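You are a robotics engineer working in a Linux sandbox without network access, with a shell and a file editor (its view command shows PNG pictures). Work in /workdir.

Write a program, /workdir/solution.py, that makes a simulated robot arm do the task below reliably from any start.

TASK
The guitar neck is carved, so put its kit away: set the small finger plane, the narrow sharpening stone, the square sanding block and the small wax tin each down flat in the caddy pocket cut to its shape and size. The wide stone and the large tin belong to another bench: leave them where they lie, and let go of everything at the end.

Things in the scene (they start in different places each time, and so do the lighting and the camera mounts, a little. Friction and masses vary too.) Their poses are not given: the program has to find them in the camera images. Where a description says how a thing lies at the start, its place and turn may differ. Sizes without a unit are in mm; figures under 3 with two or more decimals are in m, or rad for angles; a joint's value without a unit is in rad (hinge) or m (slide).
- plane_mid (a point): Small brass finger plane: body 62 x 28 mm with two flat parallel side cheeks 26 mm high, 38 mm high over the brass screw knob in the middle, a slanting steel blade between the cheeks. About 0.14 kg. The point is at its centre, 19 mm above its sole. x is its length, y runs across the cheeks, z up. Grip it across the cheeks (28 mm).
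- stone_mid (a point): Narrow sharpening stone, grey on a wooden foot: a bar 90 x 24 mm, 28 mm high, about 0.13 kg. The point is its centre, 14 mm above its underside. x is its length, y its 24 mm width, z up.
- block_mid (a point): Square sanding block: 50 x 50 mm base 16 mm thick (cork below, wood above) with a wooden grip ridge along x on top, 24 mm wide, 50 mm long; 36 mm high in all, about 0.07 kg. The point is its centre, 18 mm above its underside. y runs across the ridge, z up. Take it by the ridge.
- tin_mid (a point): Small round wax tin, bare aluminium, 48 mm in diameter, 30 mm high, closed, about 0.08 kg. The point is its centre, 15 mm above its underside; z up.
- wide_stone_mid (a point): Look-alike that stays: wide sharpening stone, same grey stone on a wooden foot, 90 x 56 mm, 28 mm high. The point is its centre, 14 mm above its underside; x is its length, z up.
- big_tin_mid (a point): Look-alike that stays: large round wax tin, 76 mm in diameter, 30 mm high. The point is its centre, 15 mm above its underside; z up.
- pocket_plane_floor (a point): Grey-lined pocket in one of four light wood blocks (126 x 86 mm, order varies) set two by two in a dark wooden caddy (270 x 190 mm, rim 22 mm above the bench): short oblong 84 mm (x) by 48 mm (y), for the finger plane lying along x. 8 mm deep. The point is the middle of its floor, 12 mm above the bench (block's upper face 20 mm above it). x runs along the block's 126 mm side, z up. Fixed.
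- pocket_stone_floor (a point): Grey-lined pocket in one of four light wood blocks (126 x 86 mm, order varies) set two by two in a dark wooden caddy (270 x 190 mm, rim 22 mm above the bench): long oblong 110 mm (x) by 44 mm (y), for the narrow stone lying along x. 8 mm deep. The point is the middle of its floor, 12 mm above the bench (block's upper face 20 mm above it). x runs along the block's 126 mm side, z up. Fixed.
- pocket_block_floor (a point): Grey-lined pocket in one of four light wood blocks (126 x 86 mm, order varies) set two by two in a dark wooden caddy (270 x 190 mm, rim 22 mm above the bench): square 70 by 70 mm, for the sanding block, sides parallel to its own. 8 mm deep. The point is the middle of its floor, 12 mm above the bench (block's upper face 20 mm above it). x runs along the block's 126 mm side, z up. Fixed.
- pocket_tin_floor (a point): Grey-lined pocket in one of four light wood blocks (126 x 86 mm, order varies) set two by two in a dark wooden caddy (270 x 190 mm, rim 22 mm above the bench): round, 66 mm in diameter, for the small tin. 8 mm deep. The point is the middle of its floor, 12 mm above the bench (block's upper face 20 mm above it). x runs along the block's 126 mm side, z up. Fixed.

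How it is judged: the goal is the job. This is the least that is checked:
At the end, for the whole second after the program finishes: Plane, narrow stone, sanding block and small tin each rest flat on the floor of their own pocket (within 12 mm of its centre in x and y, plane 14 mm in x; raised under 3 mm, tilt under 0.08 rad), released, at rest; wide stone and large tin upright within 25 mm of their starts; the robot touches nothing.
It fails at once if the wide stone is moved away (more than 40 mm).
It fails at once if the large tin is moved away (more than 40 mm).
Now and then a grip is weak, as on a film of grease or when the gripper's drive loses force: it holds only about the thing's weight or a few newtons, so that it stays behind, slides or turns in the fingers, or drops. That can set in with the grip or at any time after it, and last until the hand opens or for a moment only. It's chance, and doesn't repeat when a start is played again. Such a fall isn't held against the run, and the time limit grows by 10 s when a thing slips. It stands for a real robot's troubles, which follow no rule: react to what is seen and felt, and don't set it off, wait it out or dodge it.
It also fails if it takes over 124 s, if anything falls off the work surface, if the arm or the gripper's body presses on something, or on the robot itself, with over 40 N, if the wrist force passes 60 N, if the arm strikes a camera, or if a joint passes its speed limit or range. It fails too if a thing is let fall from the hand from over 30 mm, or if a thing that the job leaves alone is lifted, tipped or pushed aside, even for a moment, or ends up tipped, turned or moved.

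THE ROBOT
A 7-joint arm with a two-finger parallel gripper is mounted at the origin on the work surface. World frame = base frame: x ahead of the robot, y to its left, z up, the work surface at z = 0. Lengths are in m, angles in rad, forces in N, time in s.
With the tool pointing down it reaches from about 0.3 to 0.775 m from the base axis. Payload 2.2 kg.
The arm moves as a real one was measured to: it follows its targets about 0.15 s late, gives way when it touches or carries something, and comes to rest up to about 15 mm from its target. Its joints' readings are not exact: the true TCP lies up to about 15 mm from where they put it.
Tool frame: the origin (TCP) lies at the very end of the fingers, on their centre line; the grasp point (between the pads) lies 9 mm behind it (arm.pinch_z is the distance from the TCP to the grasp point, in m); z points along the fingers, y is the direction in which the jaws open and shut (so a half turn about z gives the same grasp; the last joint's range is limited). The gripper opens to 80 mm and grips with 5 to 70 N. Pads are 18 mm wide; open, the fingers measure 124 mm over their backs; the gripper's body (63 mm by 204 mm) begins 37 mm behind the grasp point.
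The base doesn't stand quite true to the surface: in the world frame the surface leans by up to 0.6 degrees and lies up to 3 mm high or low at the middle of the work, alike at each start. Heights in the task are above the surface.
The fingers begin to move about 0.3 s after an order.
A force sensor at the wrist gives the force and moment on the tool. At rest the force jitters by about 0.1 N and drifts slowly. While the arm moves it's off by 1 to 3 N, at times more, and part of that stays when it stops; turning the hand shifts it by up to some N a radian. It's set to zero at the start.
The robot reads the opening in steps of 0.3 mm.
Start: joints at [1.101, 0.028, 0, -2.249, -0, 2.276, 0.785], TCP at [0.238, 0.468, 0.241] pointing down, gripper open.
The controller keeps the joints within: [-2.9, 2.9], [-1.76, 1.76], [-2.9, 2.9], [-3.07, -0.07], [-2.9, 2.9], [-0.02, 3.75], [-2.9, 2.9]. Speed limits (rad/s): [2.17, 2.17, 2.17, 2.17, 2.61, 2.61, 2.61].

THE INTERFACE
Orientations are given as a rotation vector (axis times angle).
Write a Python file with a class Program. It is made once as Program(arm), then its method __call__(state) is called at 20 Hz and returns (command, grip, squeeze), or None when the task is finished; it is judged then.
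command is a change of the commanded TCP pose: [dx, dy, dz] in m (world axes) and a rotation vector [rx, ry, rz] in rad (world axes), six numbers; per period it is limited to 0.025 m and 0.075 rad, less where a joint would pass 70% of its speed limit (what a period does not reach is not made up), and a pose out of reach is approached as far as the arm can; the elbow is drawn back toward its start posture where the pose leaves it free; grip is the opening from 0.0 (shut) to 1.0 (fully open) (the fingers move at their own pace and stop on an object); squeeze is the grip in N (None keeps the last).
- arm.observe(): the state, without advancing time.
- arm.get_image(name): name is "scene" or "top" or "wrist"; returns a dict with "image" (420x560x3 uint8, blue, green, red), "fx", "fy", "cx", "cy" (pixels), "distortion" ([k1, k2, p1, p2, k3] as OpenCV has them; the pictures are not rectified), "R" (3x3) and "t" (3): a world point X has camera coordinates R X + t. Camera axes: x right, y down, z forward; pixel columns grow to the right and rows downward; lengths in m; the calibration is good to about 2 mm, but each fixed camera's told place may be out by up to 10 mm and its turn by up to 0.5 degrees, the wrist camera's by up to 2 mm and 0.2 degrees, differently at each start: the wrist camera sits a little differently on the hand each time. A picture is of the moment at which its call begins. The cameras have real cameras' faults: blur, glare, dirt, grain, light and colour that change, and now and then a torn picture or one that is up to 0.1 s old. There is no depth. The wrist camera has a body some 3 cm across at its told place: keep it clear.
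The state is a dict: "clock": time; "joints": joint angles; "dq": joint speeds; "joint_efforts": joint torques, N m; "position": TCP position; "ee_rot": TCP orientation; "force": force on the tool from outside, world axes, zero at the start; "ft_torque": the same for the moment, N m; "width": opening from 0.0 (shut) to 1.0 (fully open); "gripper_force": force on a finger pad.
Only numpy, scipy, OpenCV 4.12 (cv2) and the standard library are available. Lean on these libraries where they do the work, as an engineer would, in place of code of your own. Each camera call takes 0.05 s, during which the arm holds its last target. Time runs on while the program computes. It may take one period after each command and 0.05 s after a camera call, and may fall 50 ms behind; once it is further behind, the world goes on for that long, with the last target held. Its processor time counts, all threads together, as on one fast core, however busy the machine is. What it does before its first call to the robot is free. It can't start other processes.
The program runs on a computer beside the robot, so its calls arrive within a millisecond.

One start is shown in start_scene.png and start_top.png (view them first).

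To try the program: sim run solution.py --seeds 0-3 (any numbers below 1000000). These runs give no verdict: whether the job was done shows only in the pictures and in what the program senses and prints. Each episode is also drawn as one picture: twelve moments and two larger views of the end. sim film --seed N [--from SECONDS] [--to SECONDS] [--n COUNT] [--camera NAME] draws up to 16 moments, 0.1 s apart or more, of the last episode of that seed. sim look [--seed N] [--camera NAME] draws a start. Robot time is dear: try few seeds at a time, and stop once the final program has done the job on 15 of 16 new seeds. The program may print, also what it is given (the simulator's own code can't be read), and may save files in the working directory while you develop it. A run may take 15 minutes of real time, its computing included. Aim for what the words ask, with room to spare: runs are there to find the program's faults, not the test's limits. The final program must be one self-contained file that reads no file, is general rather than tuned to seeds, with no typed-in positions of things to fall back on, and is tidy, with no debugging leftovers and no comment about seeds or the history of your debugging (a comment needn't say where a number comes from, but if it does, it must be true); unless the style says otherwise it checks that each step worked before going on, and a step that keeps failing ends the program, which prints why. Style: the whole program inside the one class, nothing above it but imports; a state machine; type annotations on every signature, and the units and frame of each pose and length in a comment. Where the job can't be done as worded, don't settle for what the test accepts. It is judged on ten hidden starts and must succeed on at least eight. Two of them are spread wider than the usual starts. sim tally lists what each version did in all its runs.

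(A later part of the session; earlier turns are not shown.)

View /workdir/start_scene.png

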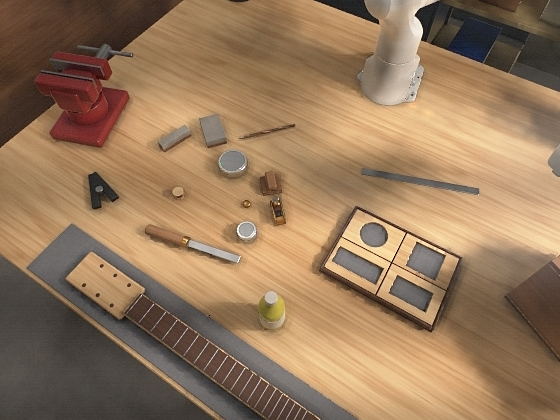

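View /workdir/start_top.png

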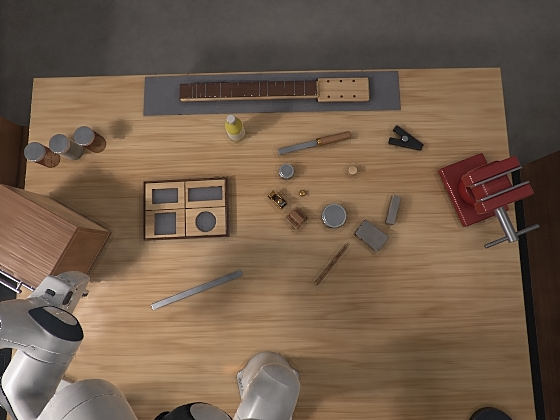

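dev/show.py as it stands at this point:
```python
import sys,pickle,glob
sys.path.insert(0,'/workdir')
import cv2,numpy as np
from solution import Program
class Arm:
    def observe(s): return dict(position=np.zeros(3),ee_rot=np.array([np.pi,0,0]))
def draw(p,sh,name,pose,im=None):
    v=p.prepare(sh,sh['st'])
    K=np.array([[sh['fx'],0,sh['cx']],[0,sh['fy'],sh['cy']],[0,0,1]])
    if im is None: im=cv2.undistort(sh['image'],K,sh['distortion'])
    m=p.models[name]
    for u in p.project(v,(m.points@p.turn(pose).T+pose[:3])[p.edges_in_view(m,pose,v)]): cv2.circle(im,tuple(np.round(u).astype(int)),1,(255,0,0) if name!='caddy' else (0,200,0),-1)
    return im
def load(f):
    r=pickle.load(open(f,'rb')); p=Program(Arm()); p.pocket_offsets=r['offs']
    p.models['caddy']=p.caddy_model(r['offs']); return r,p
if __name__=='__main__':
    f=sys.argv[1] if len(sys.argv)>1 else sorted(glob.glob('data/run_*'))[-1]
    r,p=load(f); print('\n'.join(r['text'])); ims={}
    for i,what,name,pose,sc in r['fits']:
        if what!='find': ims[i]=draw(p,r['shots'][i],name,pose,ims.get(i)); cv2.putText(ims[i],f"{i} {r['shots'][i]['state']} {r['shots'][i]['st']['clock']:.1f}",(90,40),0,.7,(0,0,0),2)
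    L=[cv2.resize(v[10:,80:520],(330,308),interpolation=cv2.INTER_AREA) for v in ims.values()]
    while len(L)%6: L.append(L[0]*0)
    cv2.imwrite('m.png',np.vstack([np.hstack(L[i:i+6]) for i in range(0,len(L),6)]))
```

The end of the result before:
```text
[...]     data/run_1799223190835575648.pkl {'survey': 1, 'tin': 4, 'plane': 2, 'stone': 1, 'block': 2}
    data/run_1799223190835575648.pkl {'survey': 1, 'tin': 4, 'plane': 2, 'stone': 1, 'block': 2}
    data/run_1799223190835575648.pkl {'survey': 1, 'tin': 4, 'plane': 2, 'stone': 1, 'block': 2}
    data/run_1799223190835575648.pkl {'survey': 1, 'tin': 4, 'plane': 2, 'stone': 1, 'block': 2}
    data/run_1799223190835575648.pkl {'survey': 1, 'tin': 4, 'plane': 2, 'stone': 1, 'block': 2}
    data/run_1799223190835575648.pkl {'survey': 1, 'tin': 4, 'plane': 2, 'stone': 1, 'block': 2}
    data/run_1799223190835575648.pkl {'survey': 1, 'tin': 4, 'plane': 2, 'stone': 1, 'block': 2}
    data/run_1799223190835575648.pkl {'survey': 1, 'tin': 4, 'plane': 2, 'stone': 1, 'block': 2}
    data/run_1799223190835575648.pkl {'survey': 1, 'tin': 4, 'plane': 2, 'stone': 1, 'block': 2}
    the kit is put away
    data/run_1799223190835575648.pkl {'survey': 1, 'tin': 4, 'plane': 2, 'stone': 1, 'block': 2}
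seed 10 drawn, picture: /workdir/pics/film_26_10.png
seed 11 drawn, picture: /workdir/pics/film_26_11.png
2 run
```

```bash
cd /workdir && python3 dev/show.py data/run_1799223190835575648.pkl | cut -c1-150;  python3 dev/show.py data/run_1799223172391445722.pkl | grep -E -- '->|TEST|POCKET' | cut -c1-100
```

View /workdir/pics/film_26_11.png

```text
0.0 -> survey stone w=80.1 err=[ 0.7 -0.7  0.3  3.6 -1.8 -3.7] z=239.7 F=[0. 0. 0.]
8.3    find caddy [461.1 230.6   5.2  75.3   0. ] 1.01
8.3    find wide stone [ 434.2 -106.4    0.7  133.2    0. ] 1.46
8.3    find large tin [ 412.3 -375.4    2.3    0.     0. ] 1.53
8.3    find tin [529.4 -62.1   4.3   0.    0. ] 1.55
8.3    find stone [ 666.7 -181.4    3.6   63.5    0. ] 1.42
8.3    find plane [ 343.8 -299.6   -1.1  283.1    0. ] 0.67
8.3    find block [ 480.4 -473.6   15.6   19.8    0. ] 0.81
8.3    grasp [1.148, 0.0, 0.0, 0.048] room 0.121 0.083
8.3 -> approach tin w=80.1 err=[  3.2  -1.4  -4.3 -12.4  -6.2  -2.8] z=323.8 F=[-0.3 -0.   0. ]
11.9    measure tin [531.6 -60.8   8.7   0.    0. ] 1.19
11.9    grasp [1.148, 0.0, 0.0, 0.048] room 0.118 0.083
13.6    measure tin [531.6 -60.3   4.8   0.    0. ] 1.16
13.8 -> grasp tin w=66.1 err=[ -0.3   1.5  -2.   -2.5   0.  -12.2] z=70.6 F=[-0.2  0.1  0. ]
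16.1 -> lift tin w=47.1 err=[-1.7  0.8  0.1 -4.6  1.2 -3.8] z=19.0 F=[ 0.1 -0.1 -0.2]
17.4 -> carry tin w=47.1 err=[ 1.2 -0.2  1.4 -7.9 -3.3  1.1] z=48.0 F=[-0.3 -0.  -0.7]
19.1 TEST DROP
19.7 -> recover tin w=37.5 err=[-13.3  29.6   0.   -4.8  -4.3  27.2] z=69.9 F=[ 0.5 -0.3 -0.2]
21.7    caddy caddy [461.6 230.1   4.2  75.6   0. ] 0.97
21.7    POCKET tin False [-166.4 -107.2    0.5] -3.3
21.7    POCKET tin False [-157.6 -105.1   12.3] -3.3
21.7    measure tin [497.4 124.2  28.4  72.3   0. ] 0.57
21.7    caddy caddy [461.6 230.1   4.3  75.5   0. ] 0.97
21.7    POCKET tin False [-166.4 -107.2    0.3] -3.3
21.7    POCKET tin False [-157.9 -105.3   11.8] -3.3
21.7    measure tin [497.5 123.9  28.   72.3   0. ] 0.57
21.7    caddy caddy [461.6 230.1   4.2  75.6   0. ] 0.97
21.7    POCKET tin False [-97.5  -1.4  -0.2] -3.3
21.7    POCKET tin False [-98.   -0.8  -2.7] -3.3
21.7    measure tin [411.3 207.9  13.6  72.3   0. ] 0.29
21.7    grasp [-0.763, 0.0, 0.0, 0.048] room 0.167 0.090
21.7 -> approach tin w=80.1 err=[ 3.   0.  -2.5  5.3 -0.  11.2] z=172.8 F=[-0.1  0.   0.1]
23.2    caddy caddy [461.3 228.8   4.   75.5   0. ] 0.93
23.2    POCKET tin False [-163.2 -103.6    0.4] -3.2
23.2    POCKET tin False [-162.9 -103.9    1.6] -3.2
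23.2    measure tin [494.5 118.1  17.5  72.3   0. ] 0.63
23.2    POCKET tin False [-162.9 -103.9    1.6] -3.2
23.2    grasp [-1.283, 0.0, 0.0, 0.048] room 0.176 0.082
26.0    caddy caddy [460.1 231.    3.3  75.6   0. ] 0.77
26.0    POCKET tin False [-163.1 -102.3    1. ] -3.4
26.0    POCKET tin False [-159.5 -106.     8.3] -3.4
26.0    measure tin [496.5 123.1  23.6  72.3   0. ] 0.65
26.0    POCKET tin False [-159.5 -106.     8.3] -3.4
26.2 -> grasp tin w=66.1 err=[ 3.3  5.4 -2.7  6.8  0.   6.9] z=80.0 F=[-0.2 -0.3  0.1]
28.3 -> lift tin w=47.1 err=[-2.  -0.1  0.5  3.1  2.1  4.2] z=37.3 F=[-0.3 -0.   0.4]
28.4 -> set down tin w=47.4 err=[-2.  -0.1 -0.4  3.   2.1  4.3] z=37.3 F=[-0.2 -0.1  0.1]
29.9    grasp [0.133, 0.0, 0.0, 0.048] room 0.187 0.080
29.9 -> approach tin w=64.9 err=[-1.3 -5.1 -4.1 -2.6  6.7 -3. ] z=27.9 F=[-0.6  3.7  3.8]
32.6    caddy caddy [460.7 228.6   3.8  75.4   0. ] 0.87
32.6    POCKET tin False [-163.4 -103.6   -0.5] 13.1
32.6    POCKET tin False [-163.8 -103.3   -1.8] 13.1
32.6    measure tin [492.9 117.2  14.   -1.4   0. ] 0.56
32.6    POCKET tin False [-163.8 -103.3   -1.8] 13.1
32.6    grasp [0.133, 0.0, 0.0, 0.048] room 0.185 0.082
34.2    caddy caddy [460.2 230.8   3.2  75.6   0. ] 0.77
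34.2    POCKET tin False [-166.   -98.8   -1.7] 12.9
34.2    POCKET tin False [-160.1 -107.6    9.5] 12.9
34.2    measure tin [498.  121.9  24.7  -1.4   0. ] 0.61
34.2    POCKET tin False [-160.1 -107.6    9.5] 12.9
34.5 -> grasp tin w=66.1 err=[ 6.3  5.5 -2.7 -3.5  0.1 -5.8] z=76.5 F=[-0.9  0.2  0.3]
36.4 -> lift tin w=47.1 err=[ -2.2   0.5   0.6  -4.3   2.1 -10.9] z=38.4 F=[-0.4  0.1  0.2]
36.5 -> set down tin w=47.4 err=[ -2.2   0.6  -0.3  -4.3   2.2 -10.9] z=38.5 F=[-0.6 -0.   0.4]
37.7    grasp [-0.01, 0.0, 0.0, 0.048] room 0.183 0.081
37.7 -> approach tin w=65.2 err=[-0.9  0.6  0.7 -4.3  1.6 -8.2] z=31.5 F=[-0.2  0.   0.1]
40.2    caddy caddy [460.8 228.7   4.   75.4   0. ] 0.87
40.2    POCKET tin False [-165.5 -104.4   -0.6] 21.4
40.2    POCKET tin False [-165.6 -104.2   -1.2] 21.4
40.2    measure tin [493.5 115.2  14.8   6.8   0. ] 0.60
40.2    POCKET tin False [-165.6 -104.2   -1.2] 21.4
40.2    grasp [-0.27, 0.0, 0.0, 0.048] room 0.170 0.082
42.8    caddy caddy [460.1 231.1   3.2  75.6   0. ] 0.80
42.8    POCKET tin False [-165.3 -103.4    1.2] 21.2
42.8    POCKET tin False [-162.1 -108.5    9. ] 21.2
42.8    measure tin [498.2 120.   24.3   6.8   0. ] 0.64
42.8    POCKET tin False [-162.1 -108.5    9. ] 21.2
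43.0 -> grasp tin w=66.1 err=[ 5.4  4.9 -2.3 -2.   2.  17.9] z=76.9 F=[-1.   0.   0.3]
45.0 -> lift tin w=47.1 err=[-2.1 -0.   0.6 -3.7  2.1 12.8] z=37.9 F=[-0.5 -0.1  0.3]
46.2 -> carry tin w=47.1 err=[ 1.3 -0.4  0.5 -3.3 -3.2  6.4] z=67.8 F=[-0.3 -0.1 -0.5]
48.0 -> lower tin w=47.1 err=[  7.6   6.4  -4.   -9.4   0.3 -62.2] z=72.2 F=[-0.8  1.2 -0.7]
48.6    caddy caddy [458.2 232.5   5.3  75.8   0. ] 0.78
50.7 -> release tin w=47.1 err=[-0.2  0.  -4.3 -1.1 -1.6 -6.8] z=31.4 F=[-1.6 -1.1  5.6]
53.6    caddy caddy [459.  230.2   5.9  75.5   0. ] 1.02
53.6    POCKET tin True [-1.4  3.3 -0.3] 0.7
53.6    measure tin [428.8 302.6  17.6 -13.8   0. ] 0.46
53.6    POCKET tin True [-1.4  3.3 -0.3] 0.7
53.6    grasp [-3.142, 0.0, 0.0, 0.028] room 0.285 0.116
53.6 -> approach plane w=65.2 err=[ 1.1  2.1 -1.2  8.7 -1.6 -0.5] z=171.5 F=[-0.5  0.1  0.2]
57.6    measure plane [ 344.7 -299.3    4.6  281.6    0. ] 0.72
57.6    grasp [3.142, 0.0, 0.0, 0.028] room 0.283 0.116
59.2    measure plane [ 345.6 -298.7    3.1  -78.8    0. ] 0.79
59.5 -> grasp plane w=46.1 err=[-0.3  1.3 -1.2 -8.9 -3.3 -8.3] z=65.6 F=[-0.3 -0.1  0.3]
61.8 -> lift plane w=27.7 err=[ -1.4   2.    1.2  -5.5   4.  -19.1] z=15.2 F=[-0.8  0.7  2.6]
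63.0 -> carry plane w=27.7 err=[ 0.5 -2.6  0.4 -7.1 -1.6  3.5] z=46.4 F=[-0.3 -0.  -0.9]
65.1 TEST SOFT
65.5 -> set down plane w=27.7 err=[  4.5  30.6  -0.8  -2.   -5.3 -35.9] z=68.0 F=[-1.  -0.8 -0.7]
68.2    grasp [3.142, 0.0, 0.0, 0.028] room 0.269 0.116
68.2 -> approach plane w=45.8 err=[-0.8 -0.8 -6.7 -1.4  4.   1.6] z=12.2 F=[-0.1  0.   0.4]
70.8    measure plane [364.4 -36.9   6.4 -90.8   0. ] 0.80
70.8    grasp [3.142, 0.0, 0.0, 0.028] room 0.268 0.116
72.6    measure plane [364.4 -34.5   3.8 -91.    0. ] 0.84
72.8 -> grasp plane w=46.1 err=[-1.2  1.  -0.3 -1.7  2.8 -0.9] z=66.6 F=[-0.2 -0.1  0.3]
75.2 -> lift plane w=27.7 err=[-2.1 -0.2  2.1 -3.8  4.7 -3.1] z=15.0 F=[-0.3 -0.1 -0.5]
76.4 -> carry plane w=27.7 err=[ 2.3  0.8 -1.1  1.6 -1.4 -3.5] z=48.8 F=[-0.1 -0.1 -1. ]
79.3 -> lower plane w=27.7 err=[  7.6   2.6  -4.   -8.9   5.8 -10.9] z=76.8 F=[-0.3 -0.  -1.3]
79.7    caddy caddy [460.5 232.7   5.2  75.5   0. ] 0.71
81.8 -> release plane w=27.7 err=[-0.9 -0.6 -6.   5.1  7.1 -0.2] z=32.5 F=[-0.8 -0.7  2.8]
84.8    caddy caddy [461.1 230.3   6.1  75.5   0. ] 0.94
84.8    POCKET plane True [-0.1 -2.2  0.1] 0.2
84.8    measure plane [ 521.8  280.6   18.1 -104.3    0. ] 0.79
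84.8    POCKET plane True [-0.1 -2.2  0.1] 0.2
84.8    grasp [0.0, 0.0, 0.0, 0.024] room 0.080 0.212
84.8 -> approach stone w=45.8 err=[ 1.8 -0.2 -0.5  6.5 -4.7  4.6] z=170.7 F=[-0.1  0.1  0.2]
87.1    measure stone [ 668.2 -181.2    7.4   63.4    0. ] 1.20
87.1    grasp [0.0, 0.0, 0.0, 0.024] room 0.079 0.212
88.8    measure stone [ 669.  -179.1    6.1   63.4    0. ] 1.26
89.0 -> grasp stone w=42.0 err=[ -0.7   0.9  -2.1  -9.5   2.8 -11.9] z=69.3 F=[-0.3 -0.4  0.5]
91.2 -> lift stone w=23.5 err=[-1.4  0.3 -0.7 -3.   4.5 -7.4] z=21.2 F=[-0.6  0.   0.6]
92.5 -> carry stone w=23.5 err=[-0.7  0.7  3.4 -3.7 -3.2 -6. ] z=47.4 F=[-0.4 -0.2 -1.4]
96.0 -> lower stone w=23.5 err=[-1.3 -0.6 -2.3  9.9 -7.   4.8] z=69.5 F=[-0.4 -0.3 -1.5]
96.2    caddy caddy [460.1 232.3   4.5  75.6   0. ] 0.90
98.5 -> release stone w=23.5 err=[ 0.4  0.7 -4.8  5.1  1.2  2.3] z=32.5 F=[-1.1 -1.2  2.6]
101.4    caddy caddy [460.9 230.9   5.9  75.5   0. ] 0.98
101.4    POCKET stone True [-0.6 -1.4 -0.3] -0.0
101.4    measure stone [403.6 179.1  17.6  75.5   0. ] 0.64
101.4    POCKET stone True [-0.6 -1.4 -0.3] -0.0
101.4    grasp [0.0, 0.0, 0.0, 0.024] room 0.016 0.195
101.4 -> approach block w=41.7 err=[ 2.3  1.7 -2.5  9.6 -0.5  3.6] z=172.1 F=[-0.2 -0.2  0.2]
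104.5    measure block [ 484.8 -485.     5.5   20.4    0. ] 0.63
104.5    grasp [1.571, 0.0, 0.0, 0.048] room 0.073 0.183
108.4    measure block [ 484.4 -483.1    6.6   19.9    0. ] 0.59
108.6 -> grasp block w=66.1 err=[-0.   1.4 -1.5 -7.8 -8.1 -9.6] z=66.8 F=[ 0.  -0.2  0.2]
110.6 -> lift block w=49.3 err=[-0.6 -0.1 -1.3 -1.1 -1.1 -3.7] z=29.2 F=[-0.3 -0.1  0.4]
111.9 -> carry block w=49.3 err=[-1.   0.9  3.1 -4.5 -4.2 -0.3] z=55.2 F=[ 0.  -0.2 -0.4]
115.1 TEST DROP
115.7 -> recover block w=39.8 err=[-13.2   5.4   0.   -7.    0.8 -40.1] z=78.2 F=[ 0.8  0.  -0.1]
117.6    measure block [547.9  64.    4.8  -7.4   0. ] 0.49
117.6    measure block [551.2  78.9   5.6  -5.9   0. ] 0.48
117.6    measure block [493.8  54.6   4.5  87.4   0. ] 0.38
117.6    grasp [0.0, 0.0, 0.0, 0.024] room 0.099 0.195
117.6 -> approach block w=80.1 err=[ 1.6  3.3 -3.7  2.   8.   3.3] z=174.6 F=[-0.2 -0.1  0.5]
119.9    measure block [552.7  81.    6.   -5.2   0. ] 0.55
119.9    grasp [0.0, 0.0, 0.0, 0.024] room 0.104 0.195
121.8    measure block [550.7  84.1   4.5  -5.9   0. ] 0.67
122.0 -> grasp block w=42.0 err=[-1.4  2.  -1.9  3.5 11.  -9.1] z=67.7 F=[-0.4  0.   0.3]
124.1 -> lift block w=23.5 err=[-0.7  0.3 -0.3 -0.5  0.3  0.6] z=26.1 F=[-0.4  0.1  0.9]
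125.3 -> carry block w=23.5 err=[ 0.2 -0.8  1.9 -4.  -5.2  0.4] z=54.2 F=[-0.5  0.2 -0.5]
126.8 -> lower block w=23.5 err=[ -8.8   1.6  -2.3 -11.4 -12.7  -6.4] z=75.8 F=[-1.8  1.  -1.1]
127.4    caddy caddy [459.8 231.1   4.2  75.8   0. ] 0.71
130.0 -> release block w=23.5 err=[-0.8  0.8 -5.6 -0.7  1.8  5.5] z=37.8 F=[-2.8 -1.   6.3]
132.9    caddy caddy [459.9 229.2   4.6  75.5   0. ] 0.80
132.9    POCKET block True [-1.5 -3.4  0.7] 0.1
132.9    measure block [489.3 153.9  17.3 -14.4   0. ] 0.87
132.9    POCKET block True [-1.5 -3.4  0.7] 0.1
132.9 -> end block w=41.7 err=[ 2.8  0.2 -1.9 -1.3 -3.4  0.7] z=171.1 F=[-0.4 -0.   0.2]
0.0 -> survey stone w=80.1 err=[ 0.7 -0.7  0.3  3.6 -1.8 -3.7] z=239.7 F=[0. 0. 0.]
8.3 -> approach block w=80.1 err=[  3.2  -1.4  -4.1 -12.4  -6.6  -3.5] z=323.8 F=[-0.   0.1  0.2]
15.3 -> grasp block w=42.0 err=[ 1.3  1.5 -1.9 -1.5  3.1  9.8] z=65.3 F=[-0.4 -0.1 -0.3]
17.4 -> lift block w=23.5 err=[-1.8  0.5  0.8 -5.2  4.2  8.9] z=22.5 F=[-0.1 -0.2 -0.1]
18.6 -> carry block w=23.9 err=[ 1.4 -1.6  0.7 -8.9  0.6  3.1] z=52.8 F=[-0.1 -0.2 -0.8]
20.4 TEST DROP
21.0 -> recover block w=14.0 err=[  8.1  14.5   0.  -13.4   5.4 -14.9] z=76.2 F=[ 0.3  0.2 -0.2]
23.2    POCKET block False [-76.9  -2.5   2.1] -0.9
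23.2    POCKET block False [-74.7  -2.2   7.3] -0.8
23.2    POCKET block False [-54.1  -2.9   0.4] -0.3
23.2    POCKET block False [-52.6  -2.7   5.6] -0.3
23.2    POCKET block False [  5.5 -55.    0.1] 3.4
23.2    POCKET block False [  4.6 -53.3   7.8] 1.5
23.2 -> approach block w=80.1 err=[ 1.2  2.6 -1.7  8.2 -2.7  2.1] z=170.8 F=[-0.1 -0.2 -0.1]
24.4    POCKET block False [-75.7  -2.3   1.3] -1.0
24.4    POCKET block False [-74.   -2.    9.3] -1.2
24.4    POCKET block False [-74.   -2.    9.3] -1.2
26.0    POCKET block False [-76.6  -1.8   2.5] -0.9
26.0    POCKET block False [-74.6  -2.1   8.5] -1.1
26.0    POCKET block False [-74.6  -2.1   8.5] -1.1
26.3 -> grasp block w=42.0 err=[ 1.8  3.  -2.  -1.6 -2.4  2.2] z=88.3 F=[-0.1 -0.6 -0.1]
28.4 -> lift block w=23.5 err=[-1.9 -1.4 -0.3 -4.6  2.2 -1.8] z=47.5 F=[ 0.  -0.2 -0.4]
29.6 -> carry block w=23.5 err=[ 0.7  0.2  0.9 -0.6 -2.4 -2.2] z=76.0 F=[-0.1 -0.1 -0.5]
30.9 -> lower block w=23.5 err=[ 3.8  4.8 -1.1 -7.1  2.7 -9.6] z=78.0 F=[-0.   0.2 -0.7]
33.6 -> release block w=23.5 err=[-0.7 -0.4 -6.8 -3.9  0.8  1. ] z=40.6 F=[-1.4 -0.8  3.5]
36.5    POCKET block True [ 4.6 -0.4  0.6] 0.8
36.5    POCKET block True [ 4.6 -0.4  0.6] 0.8
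36.5 -> approach plane w=41.7 err=[ 1.3  1.6 -0.9  4.2 -1.   3. ] z=172.6 F=[-0.1 -0.4 -0. ]
40.9 -> grasp plane w=46.1 err=[-0.5  2.8 -0.6 -1.2 -5.4  4. ] z=65.5 F=[-0.1 -0.7 -0.1]
43.1 -> lift plane w=27.7 err=[-1.9 -0.6 -0.9 -9.2  2.4  9.1] z=20.1 F=[-0.3 -0.3  0.2]
44.4 -> carry plane w=27.7 err=[ -0.1  -1.1   3.  -10.2  -3.8   5.3] z=46.5 F=[-0.1 -0.4 -1.4]
45.5 TEST SOFT
46.7 -> set down plane w=27.7 err=[-11.5  22.4  -0.6  -5.8  -7.6 -89.6] z=84.1 F=[ 0.2 -0.7 -1.3]
49.2 -> approach plane w=45.8 err=[-0.4  0.3 -5.8  5.3  3.1  0.3] z=22.2 F=[-0.1 -0.3  0.1]
53.6 -> grasp plane w=46.1 err=[ 0.9  2.9 -0.8  8.   2.  14.8] z=66.6 F=[-0.  -0.7  0.2]
55.8 -> lift plane w=27.7 err=[-2.   0.1  0.3  6.4  2.9  9.3] z=19.3 F=[-0.2 -0.3 -0. ]
57.1 -> carry plane w=27.7 err=[ 1.6 -0.5  1.1  4.9 -2.5  9.6] z=48.9 F=[-0.1 -0.2 -1.2]
59.9 -> lower plane w=27.7 err=[  8.9   3.1  -2.7  -5.6   6.9 -38.9] z=84.9 F=[ 0.1 -0.4 -1. ]
62.5 -> release plane w=27.7 err=[-0.7 -0.7 -5.7 -1.6  2.7 -2.9] z=35.6 F=[-1.6 -0.8  4.3]
65.4    POCKET plane True [ 0.7 -0.   0. ] 1.2
65.4    POCKET plane True [ 0.7 -0.   0. ] 1.2
65.4 -> approach tin w=45.8 err=[ 0.9 -0.1 -0.1  5.  -1.7 -3.1] z=171.1 F=[ 0.1 -0.2  0.1]
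69.8 -> grasp tin w=66.1 err=[ 0.9 -0.2  0.2  3.1  0.1  2. ] z=65.6 F=[ 0.  -0.1 -0.2]
72.1 -> lift tin w=47.1 err=[-1.8  0.4  0.7 -1.8  5.5 -0.9] z=16.2 F=[-0.3 -0.2  0.7]
73.3 -> carry tin w=47.1 err=[ 1.2 -0.9  1.1 -4.3  1.1 -9.6] z=46.2 F=[-0.2 -0.1 -1. ]
75.1 TEST DROP
75.4 -> set down tin w=49.3 err=[-0.6 36.  -0.7 -2.4 -3.1 -7.6] z=68.7 F=[-0.6 -0.5  0.6]
76.0 -> recover tin w=7.6 err=[  3.8  -1.9 -17.1   0.7   1.   10.2] z=48.8 F=[-0.2 -0.4 -0.2]
78.8 -> approach tin w=80.1 err=[ 2.   2.5 -4.4  8.6  3.4 -2.7] z=175.8 F=[ 0.1 -0.1 -0.1]
82.1 -> grasp tin w=66.1 err=[-0.4  0.7 -1.5 -1.2  8.  -4.3] z=66.0 F=[-0.1 -0.2  0.2]
84.4 -> lift tin w=47.1 err=[-1.8 -0.7  1.  -2.3  5.7 -4.8] z=14.8 F=[-0.1 -0.1  0. ]
85.6 -> carry tin w=47.1 err=[ 2.  -0.5  0.1 -0.9  1.1 -4.8] z=46.1 F=[ 0.1 -0.1 -1.2]
87.6 -> lower tin w=47.1 err=[ 5.9  1.6 -4.4 -4.8  3.1 -4.6] z=70.2 F=[-0.1  0.5 -1.1]
90.2 -> release tin w=47.1 err=[ 0.   0.6 -3.8  3.8  3.1 -6.4] z=29.1 F=[-2.1 -1.1  5. ]
93.1    POCKET tin True [-2.2  1.2 -0.8] -44.6
93.1    POCKET tin True [-2.2  1.2 -0.8] -44.6
93.1 -> approach stone w=65.2 err=[ 1.9  1.2 -1.5  9.  -0.9  5.6] z=171.3 F=[ 0.1 -0.2  0. ]
97.5 -> grasp stone w=42.0 err=[ 0.   0.9 -2.1 -8.4  5.1  1.1] z=66.4 F=[-0.1 -0.3 -0. ]
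99.7 -> lift stone w=23.5 err=[ -1.2   1.   -0.3  -5.    7.5 -13.7] z=18.1 F=[-0.5  0.1  0.8]
100.9 -> carry stone w=23.5 err=[-0.2  0.6  3.2 -7.  -2.4 -5.3] z=45.1 F=[ 0.  -0.1 -1.6]
104.9 -> lower stone w=23.5 err=[ 6.5 -0.6 -1.8 -5.5 -5.6 25.3] z=76.1 F=[ 0.5 -0.3 -1.3]
107.3 -> release stone w=23.5 err=[-1.5  0.8 -4.1  6.6 -3.7 -1.5] z=33.2 F=[-1.4 -0.6  2.4]
110.2    POCKET stone True [-0.2 -1.2  0.3] -0.1
110.2    POCKET stone True [-0.2 -1.2  0.3] -0.1
110.2 -> end stone w=41.7 err=[  2.6   1.4  -1.4  -1.5  -9.1 -15.4] z=170.8 F=[-0.1 -0.2 -0.1]
```

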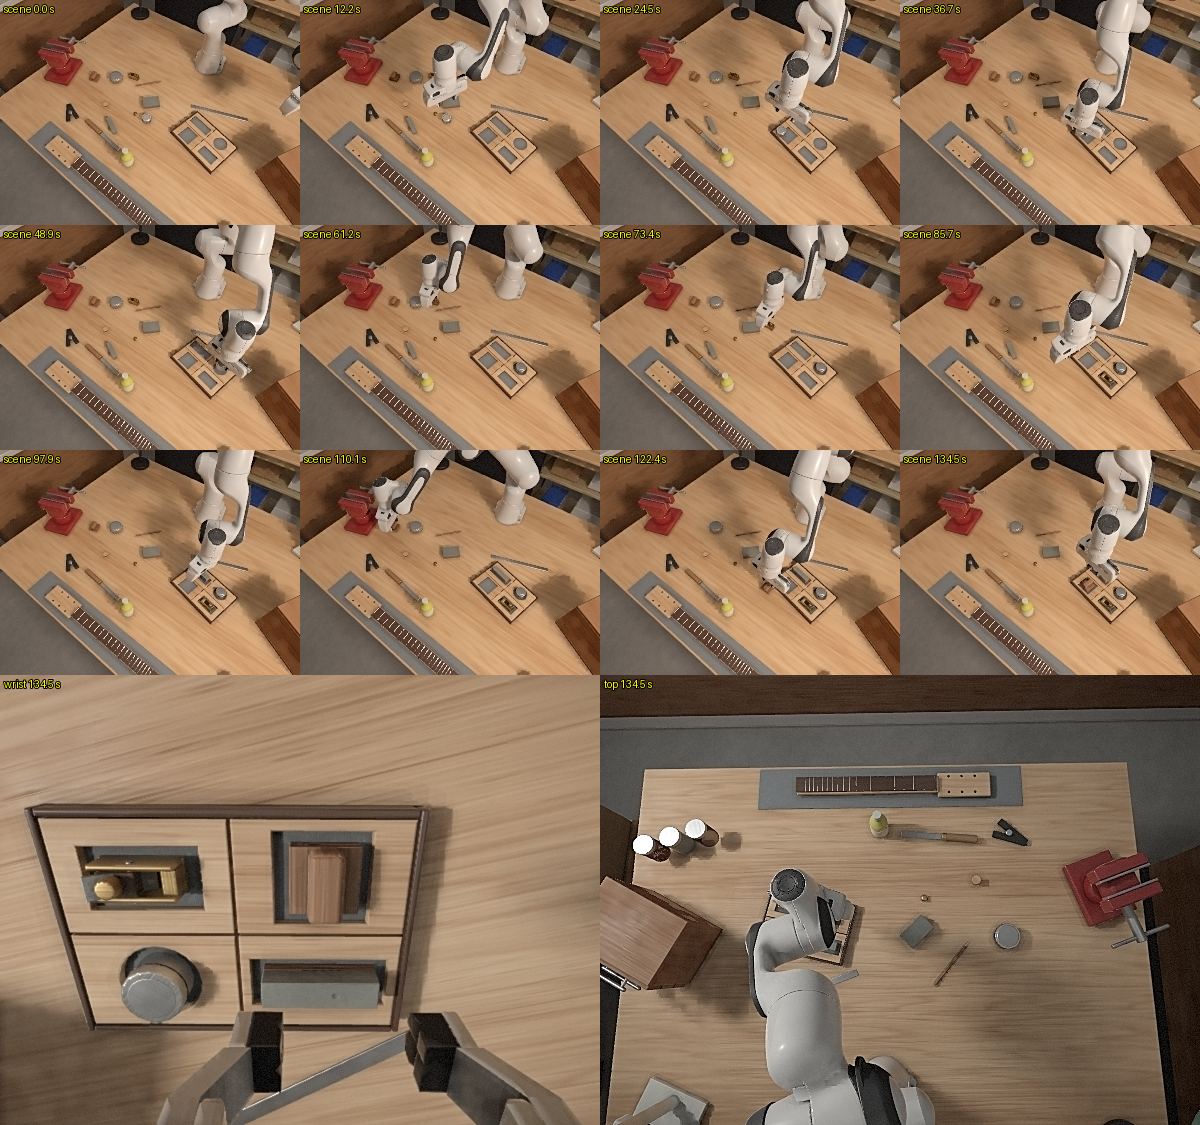

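```bash
cd /workdir && python3 - <<'E'
import pickle,numpy as np
np.set_printoptions(suppress=True,precision=1)
r=pickle.load(open('data/run_1799223190835575648.pkl','rb'))
for l in r['log']:
    t=l['clock']
    if 27.6<t<29.4 or 35.8<t<37.2 or 44.4<t<45.4: print(f"{t:.2f} {l['state']} w={l['width']*80:.1f} gf={l['gripper_force']:.1f} z={l['position'][2]*1000:.1f}",l['force'])
E
```

```text
27.61 grasp w=66.1 gf=0.0 z=37.2 [-0.2 -0.2  0. ]
27.66 grasp w=66.1 gf=0.0 z=37.3 [-0.2 -0.1 -0. ]
27.71 grasp w=66.1 gf=0.0 z=37.3 [-0.2 -0.   0. ]
27.76 grasp w=66.1 gf=0.0 z=37.3 [-0.3 -0.   0.2]
27.81 grasp w=66.1 gf=0.0 z=37.3 [-0.3 -0.1  0. ]
27.86 grasp w=66.1 gf=0.0 z=37.3 [-0.3 -0.1  0.1]
27.91 grasp w=63.9 gf=0.0 z=37.3 [-0.2  0.   0.1]
27.96 grasp w=59.8 gf=0.0 z=37.3 [-0.3  0.   0.1]
28.01 grasp w=55.3 gf=0.0 z=37.3 [-0.1 -0.   0. ]
28.06 grasp w=50.2 gf=0.1 z=37.3 [-0.3  0.3  0.2]
28.11 grasp w=47.1 gf=30.0 z=37.3 [-0.3 -0.   0.3]
28.16 grasp w=47.1 gf=30.0 z=37.3 [-0.3 -0.1  0.3]
28.21 grasp w=47.1 gf=30.0 z=37.3 [-0.3 -0.   0.3]
28.26 lift w=47.1 gf=30.0 z=37.3 [-0.3 -0.   0.4]
28.36 set down w=47.4 gf=6.4 z=37.3 [-0.2 -0.1  0.1]
28.41 set down w=47.4 gf=5.9 z=37.3 [-0.3 -0.1  0.1]
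28.46 set down w=47.4 gf=5.8 z=37.3 [-0.2  0.   0. ]
28.51 set down w=47.4 gf=5.8 z=37.3 [-0.3  0.   0.2]
28.56 set down w=47.4 gf=5.8 z=37.2 [-0.3  0.   0.7]
28.61 set down w=47.4 gf=5.8 z=37.0 [-0.4  0.   0.9]
28.66 set down w=47.4 gf=5.8 z=36.6 [-0.2  0.1  0.7]
28.71 set down w=47.4 gf=5.8 z=35.9 [0.1 0.1 0.7]
28.76 set down w=47.4 gf=5.8 z=35.0 [-0.3  0.2  0.8]
28.81 set down w=47.4 gf=5.8 z=34.0 [-0.1 -0.   0.7]
28.86 set down w=47.4 gf=5.8 z=32.9 [0.1 0.  0.9]
28.91 set down w=47.4 gf=5.8 z=31.8 [0.3 0.  0.8]
28.96 set down w=47.4 gf=5.8 z=30.8 [0.1 0.2 0.6]
29.01 set down w=47.4 gf=5.8 z=29.8 [-0.2  0.4  0.7]
29.06 set down w=47.4 gf=5.8 z=28.9 [-0.2  0.5  0.6]
29.11 set down w=47.4 gf=5.8 z=28.1 [-0.1  0.5  0.4]
29.16 set down w=47.7 gf=6.6 z=27.6 [-0.5  0.5  4.8]
29.21 set down w=47.7 gf=6.7 z=27.7 [-0.8  0.4  4.1]
29.26 set down w=47.7 gf=5.9 z=27.7 [-0.3  0.1  3.6]
29.31 set down w=47.7 gf=5.8 z=27.7 [-0.5  0.2  3.8]
29.36 set down w=47.7 gf=5.8 z=27.7 [-0.6  0.2  3.9]
35.81 grasp w=66.1 gf=0.0 z=38.4 [-0.2  0.   0.2]
35.86 grasp w=66.1 gf=0.0 z=38.4 [-0.3  0.   0.1]
35.91 grasp w=66.1 gf=0.0 z=38.4 [-0.3  0.1  0.1]
35.96 grasp w=66.1 gf=0.0 z=38.4 [-0.3 -0.   0.1]
36.01 grasp w=66.1 gf=0.0 z=38.4 [-0.2  0.   0. ]
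36.06 grasp w=63.9 gf=0.0 z=38.4 [-0.2  0.   0.1]
36.11 grasp w=59.8 gf=0.0 z=38.4 [-0.3 -0.   0.1]
36.16 grasp w=55.3 gf=0.0 z=38.4 [-0.3 -0.   0. ]
36.21 grasp w=50.2 gf=0.0 z=38.4 [-0.3  0.   0.1]
36.26 grasp w=47.1 gf=30.0 z=38.4 [-0.4  0.   0.2]
36.31 grasp w=47.1 gf=30.0 z=38.4 [-0.4  0.1  0.2]
36.36 grasp w=47.1 gf=30.0 z=38.4 [-0.5 -0.   0.2]
36.41 lift w=47.1 gf=30.0 z=38.4 [-0.4  0.1  0.2]
36.51 set down w=47.4 gf=6.3 z=38.5 [-0.6 -0.   0.4]
36.56 set down w=47.7 gf=4.5 z=38.5 [-0.5 -0.   0.4]
36.61 set down w=47.7 gf=4.3 z=38.4 [-0.5  0.   0.3]
36.66 set down w=47.7 gf=4.3 z=38.4 [-0.5  0.   0.4]
36.71 set down w=47.7 gf=4.3 z=38.4 [-0.3 -0.   0.6]
36.76 set down w=47.7 gf=4.3 z=38.2 [-0.1 -0.1  0.8]
36.81 set down w=47.7 gf=4.3 z=37.8 [-0.2 -0.5  0.5]
36.86 set down w=47.7 gf=4.3 z=37.0 [-0.4 -0.3  0.3]
36.91 set down w=47.1 gf=30.1 z=36.1 [-5.1 -0.7 17.5]
36.96 set down w=47.1 gf=30.0 z=36.2 [-1.2 -0.3  3.9]
37.01 set down w=47.1 gf=30.0 z=36.2 [-1.2 -0.3  4.2]
37.06 set down w=47.1 gf=30.0 z=36.2 [-1.  -0.3  4.1]
37.11 set down w=47.1 gf=30.0 z=36.2 [-1.1 -0.3  4.2]
37.16 set down w=47.1 gf=30.0 z=36.2 [-1.1 -0.3  4.2]
44.41 grasp w=66.1 gf=0.0 z=37.9 [-0.6 -0.   0.2]
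44.46 grasp w=66.1 gf=0.0 z=37.9 [-0.4 -0.1  0.2]
44.51 grasp w=66.1 gf=0.0 z=37.9 [-0.4 -0.1  0.2]
44.56 grasp w=66.1 gf=0.0 z=37.9 [-0.4 -0.1  0.1]
44.61 grasp w=63.9 gf=0.0 z=37.9 [-0.5 -0.   0.3]
44.66 grasp w=59.8 gf=0.0 z=37.9 [-0.4  0.   0.3]
44.71 grasp w=55.3 gf=0.0 z=37.9 [-0.5 -0.   0.2]
44.76 grasp w=50.2 gf=0.0 z=37.9 [-0.4 -0.   0.2]
44.81 grasp w=47.1 gf=30.0 z=37.9 [-0.5 -0.   0.4]
44.86 grasp w=47.1 gf=30.0 z=37.9 [-0.6 -0.1  0.2]
44.91 grasp w=47.1 gf=30.0 z=37.9 [-0.5 -0.1  0.2]
44.96 lift w=47.1 gf=30.0 z=37.9 [-0.5 -0.1  0.3]
45.06 lift w=47.1 gf=30.0 z=37.9 [-0.5 -0.   0.2]
45.11 lift w=47.1 gf=30.0 z=37.9 [-0.6 -0.1  0.3]
45.16 lift w=47.1 gf=30.0 z=37.9 [-0.5 -0.2  0.3]
45.21 lift w=47.1 gf=30.0 z=37.9 [-0.6 -0.2  0.3]
45.26 lift w=47.1 gf=30.0 z=37.9 [-0.5 -0.3  0.2]
45.31 lift w=47.1 gf=30.0 z=37.9 [-0.4 -0.3  0.2]
45.36 lift w=47.1 gf=30.0 z=38.0 [-0.5 -0.1 -0.6]
```

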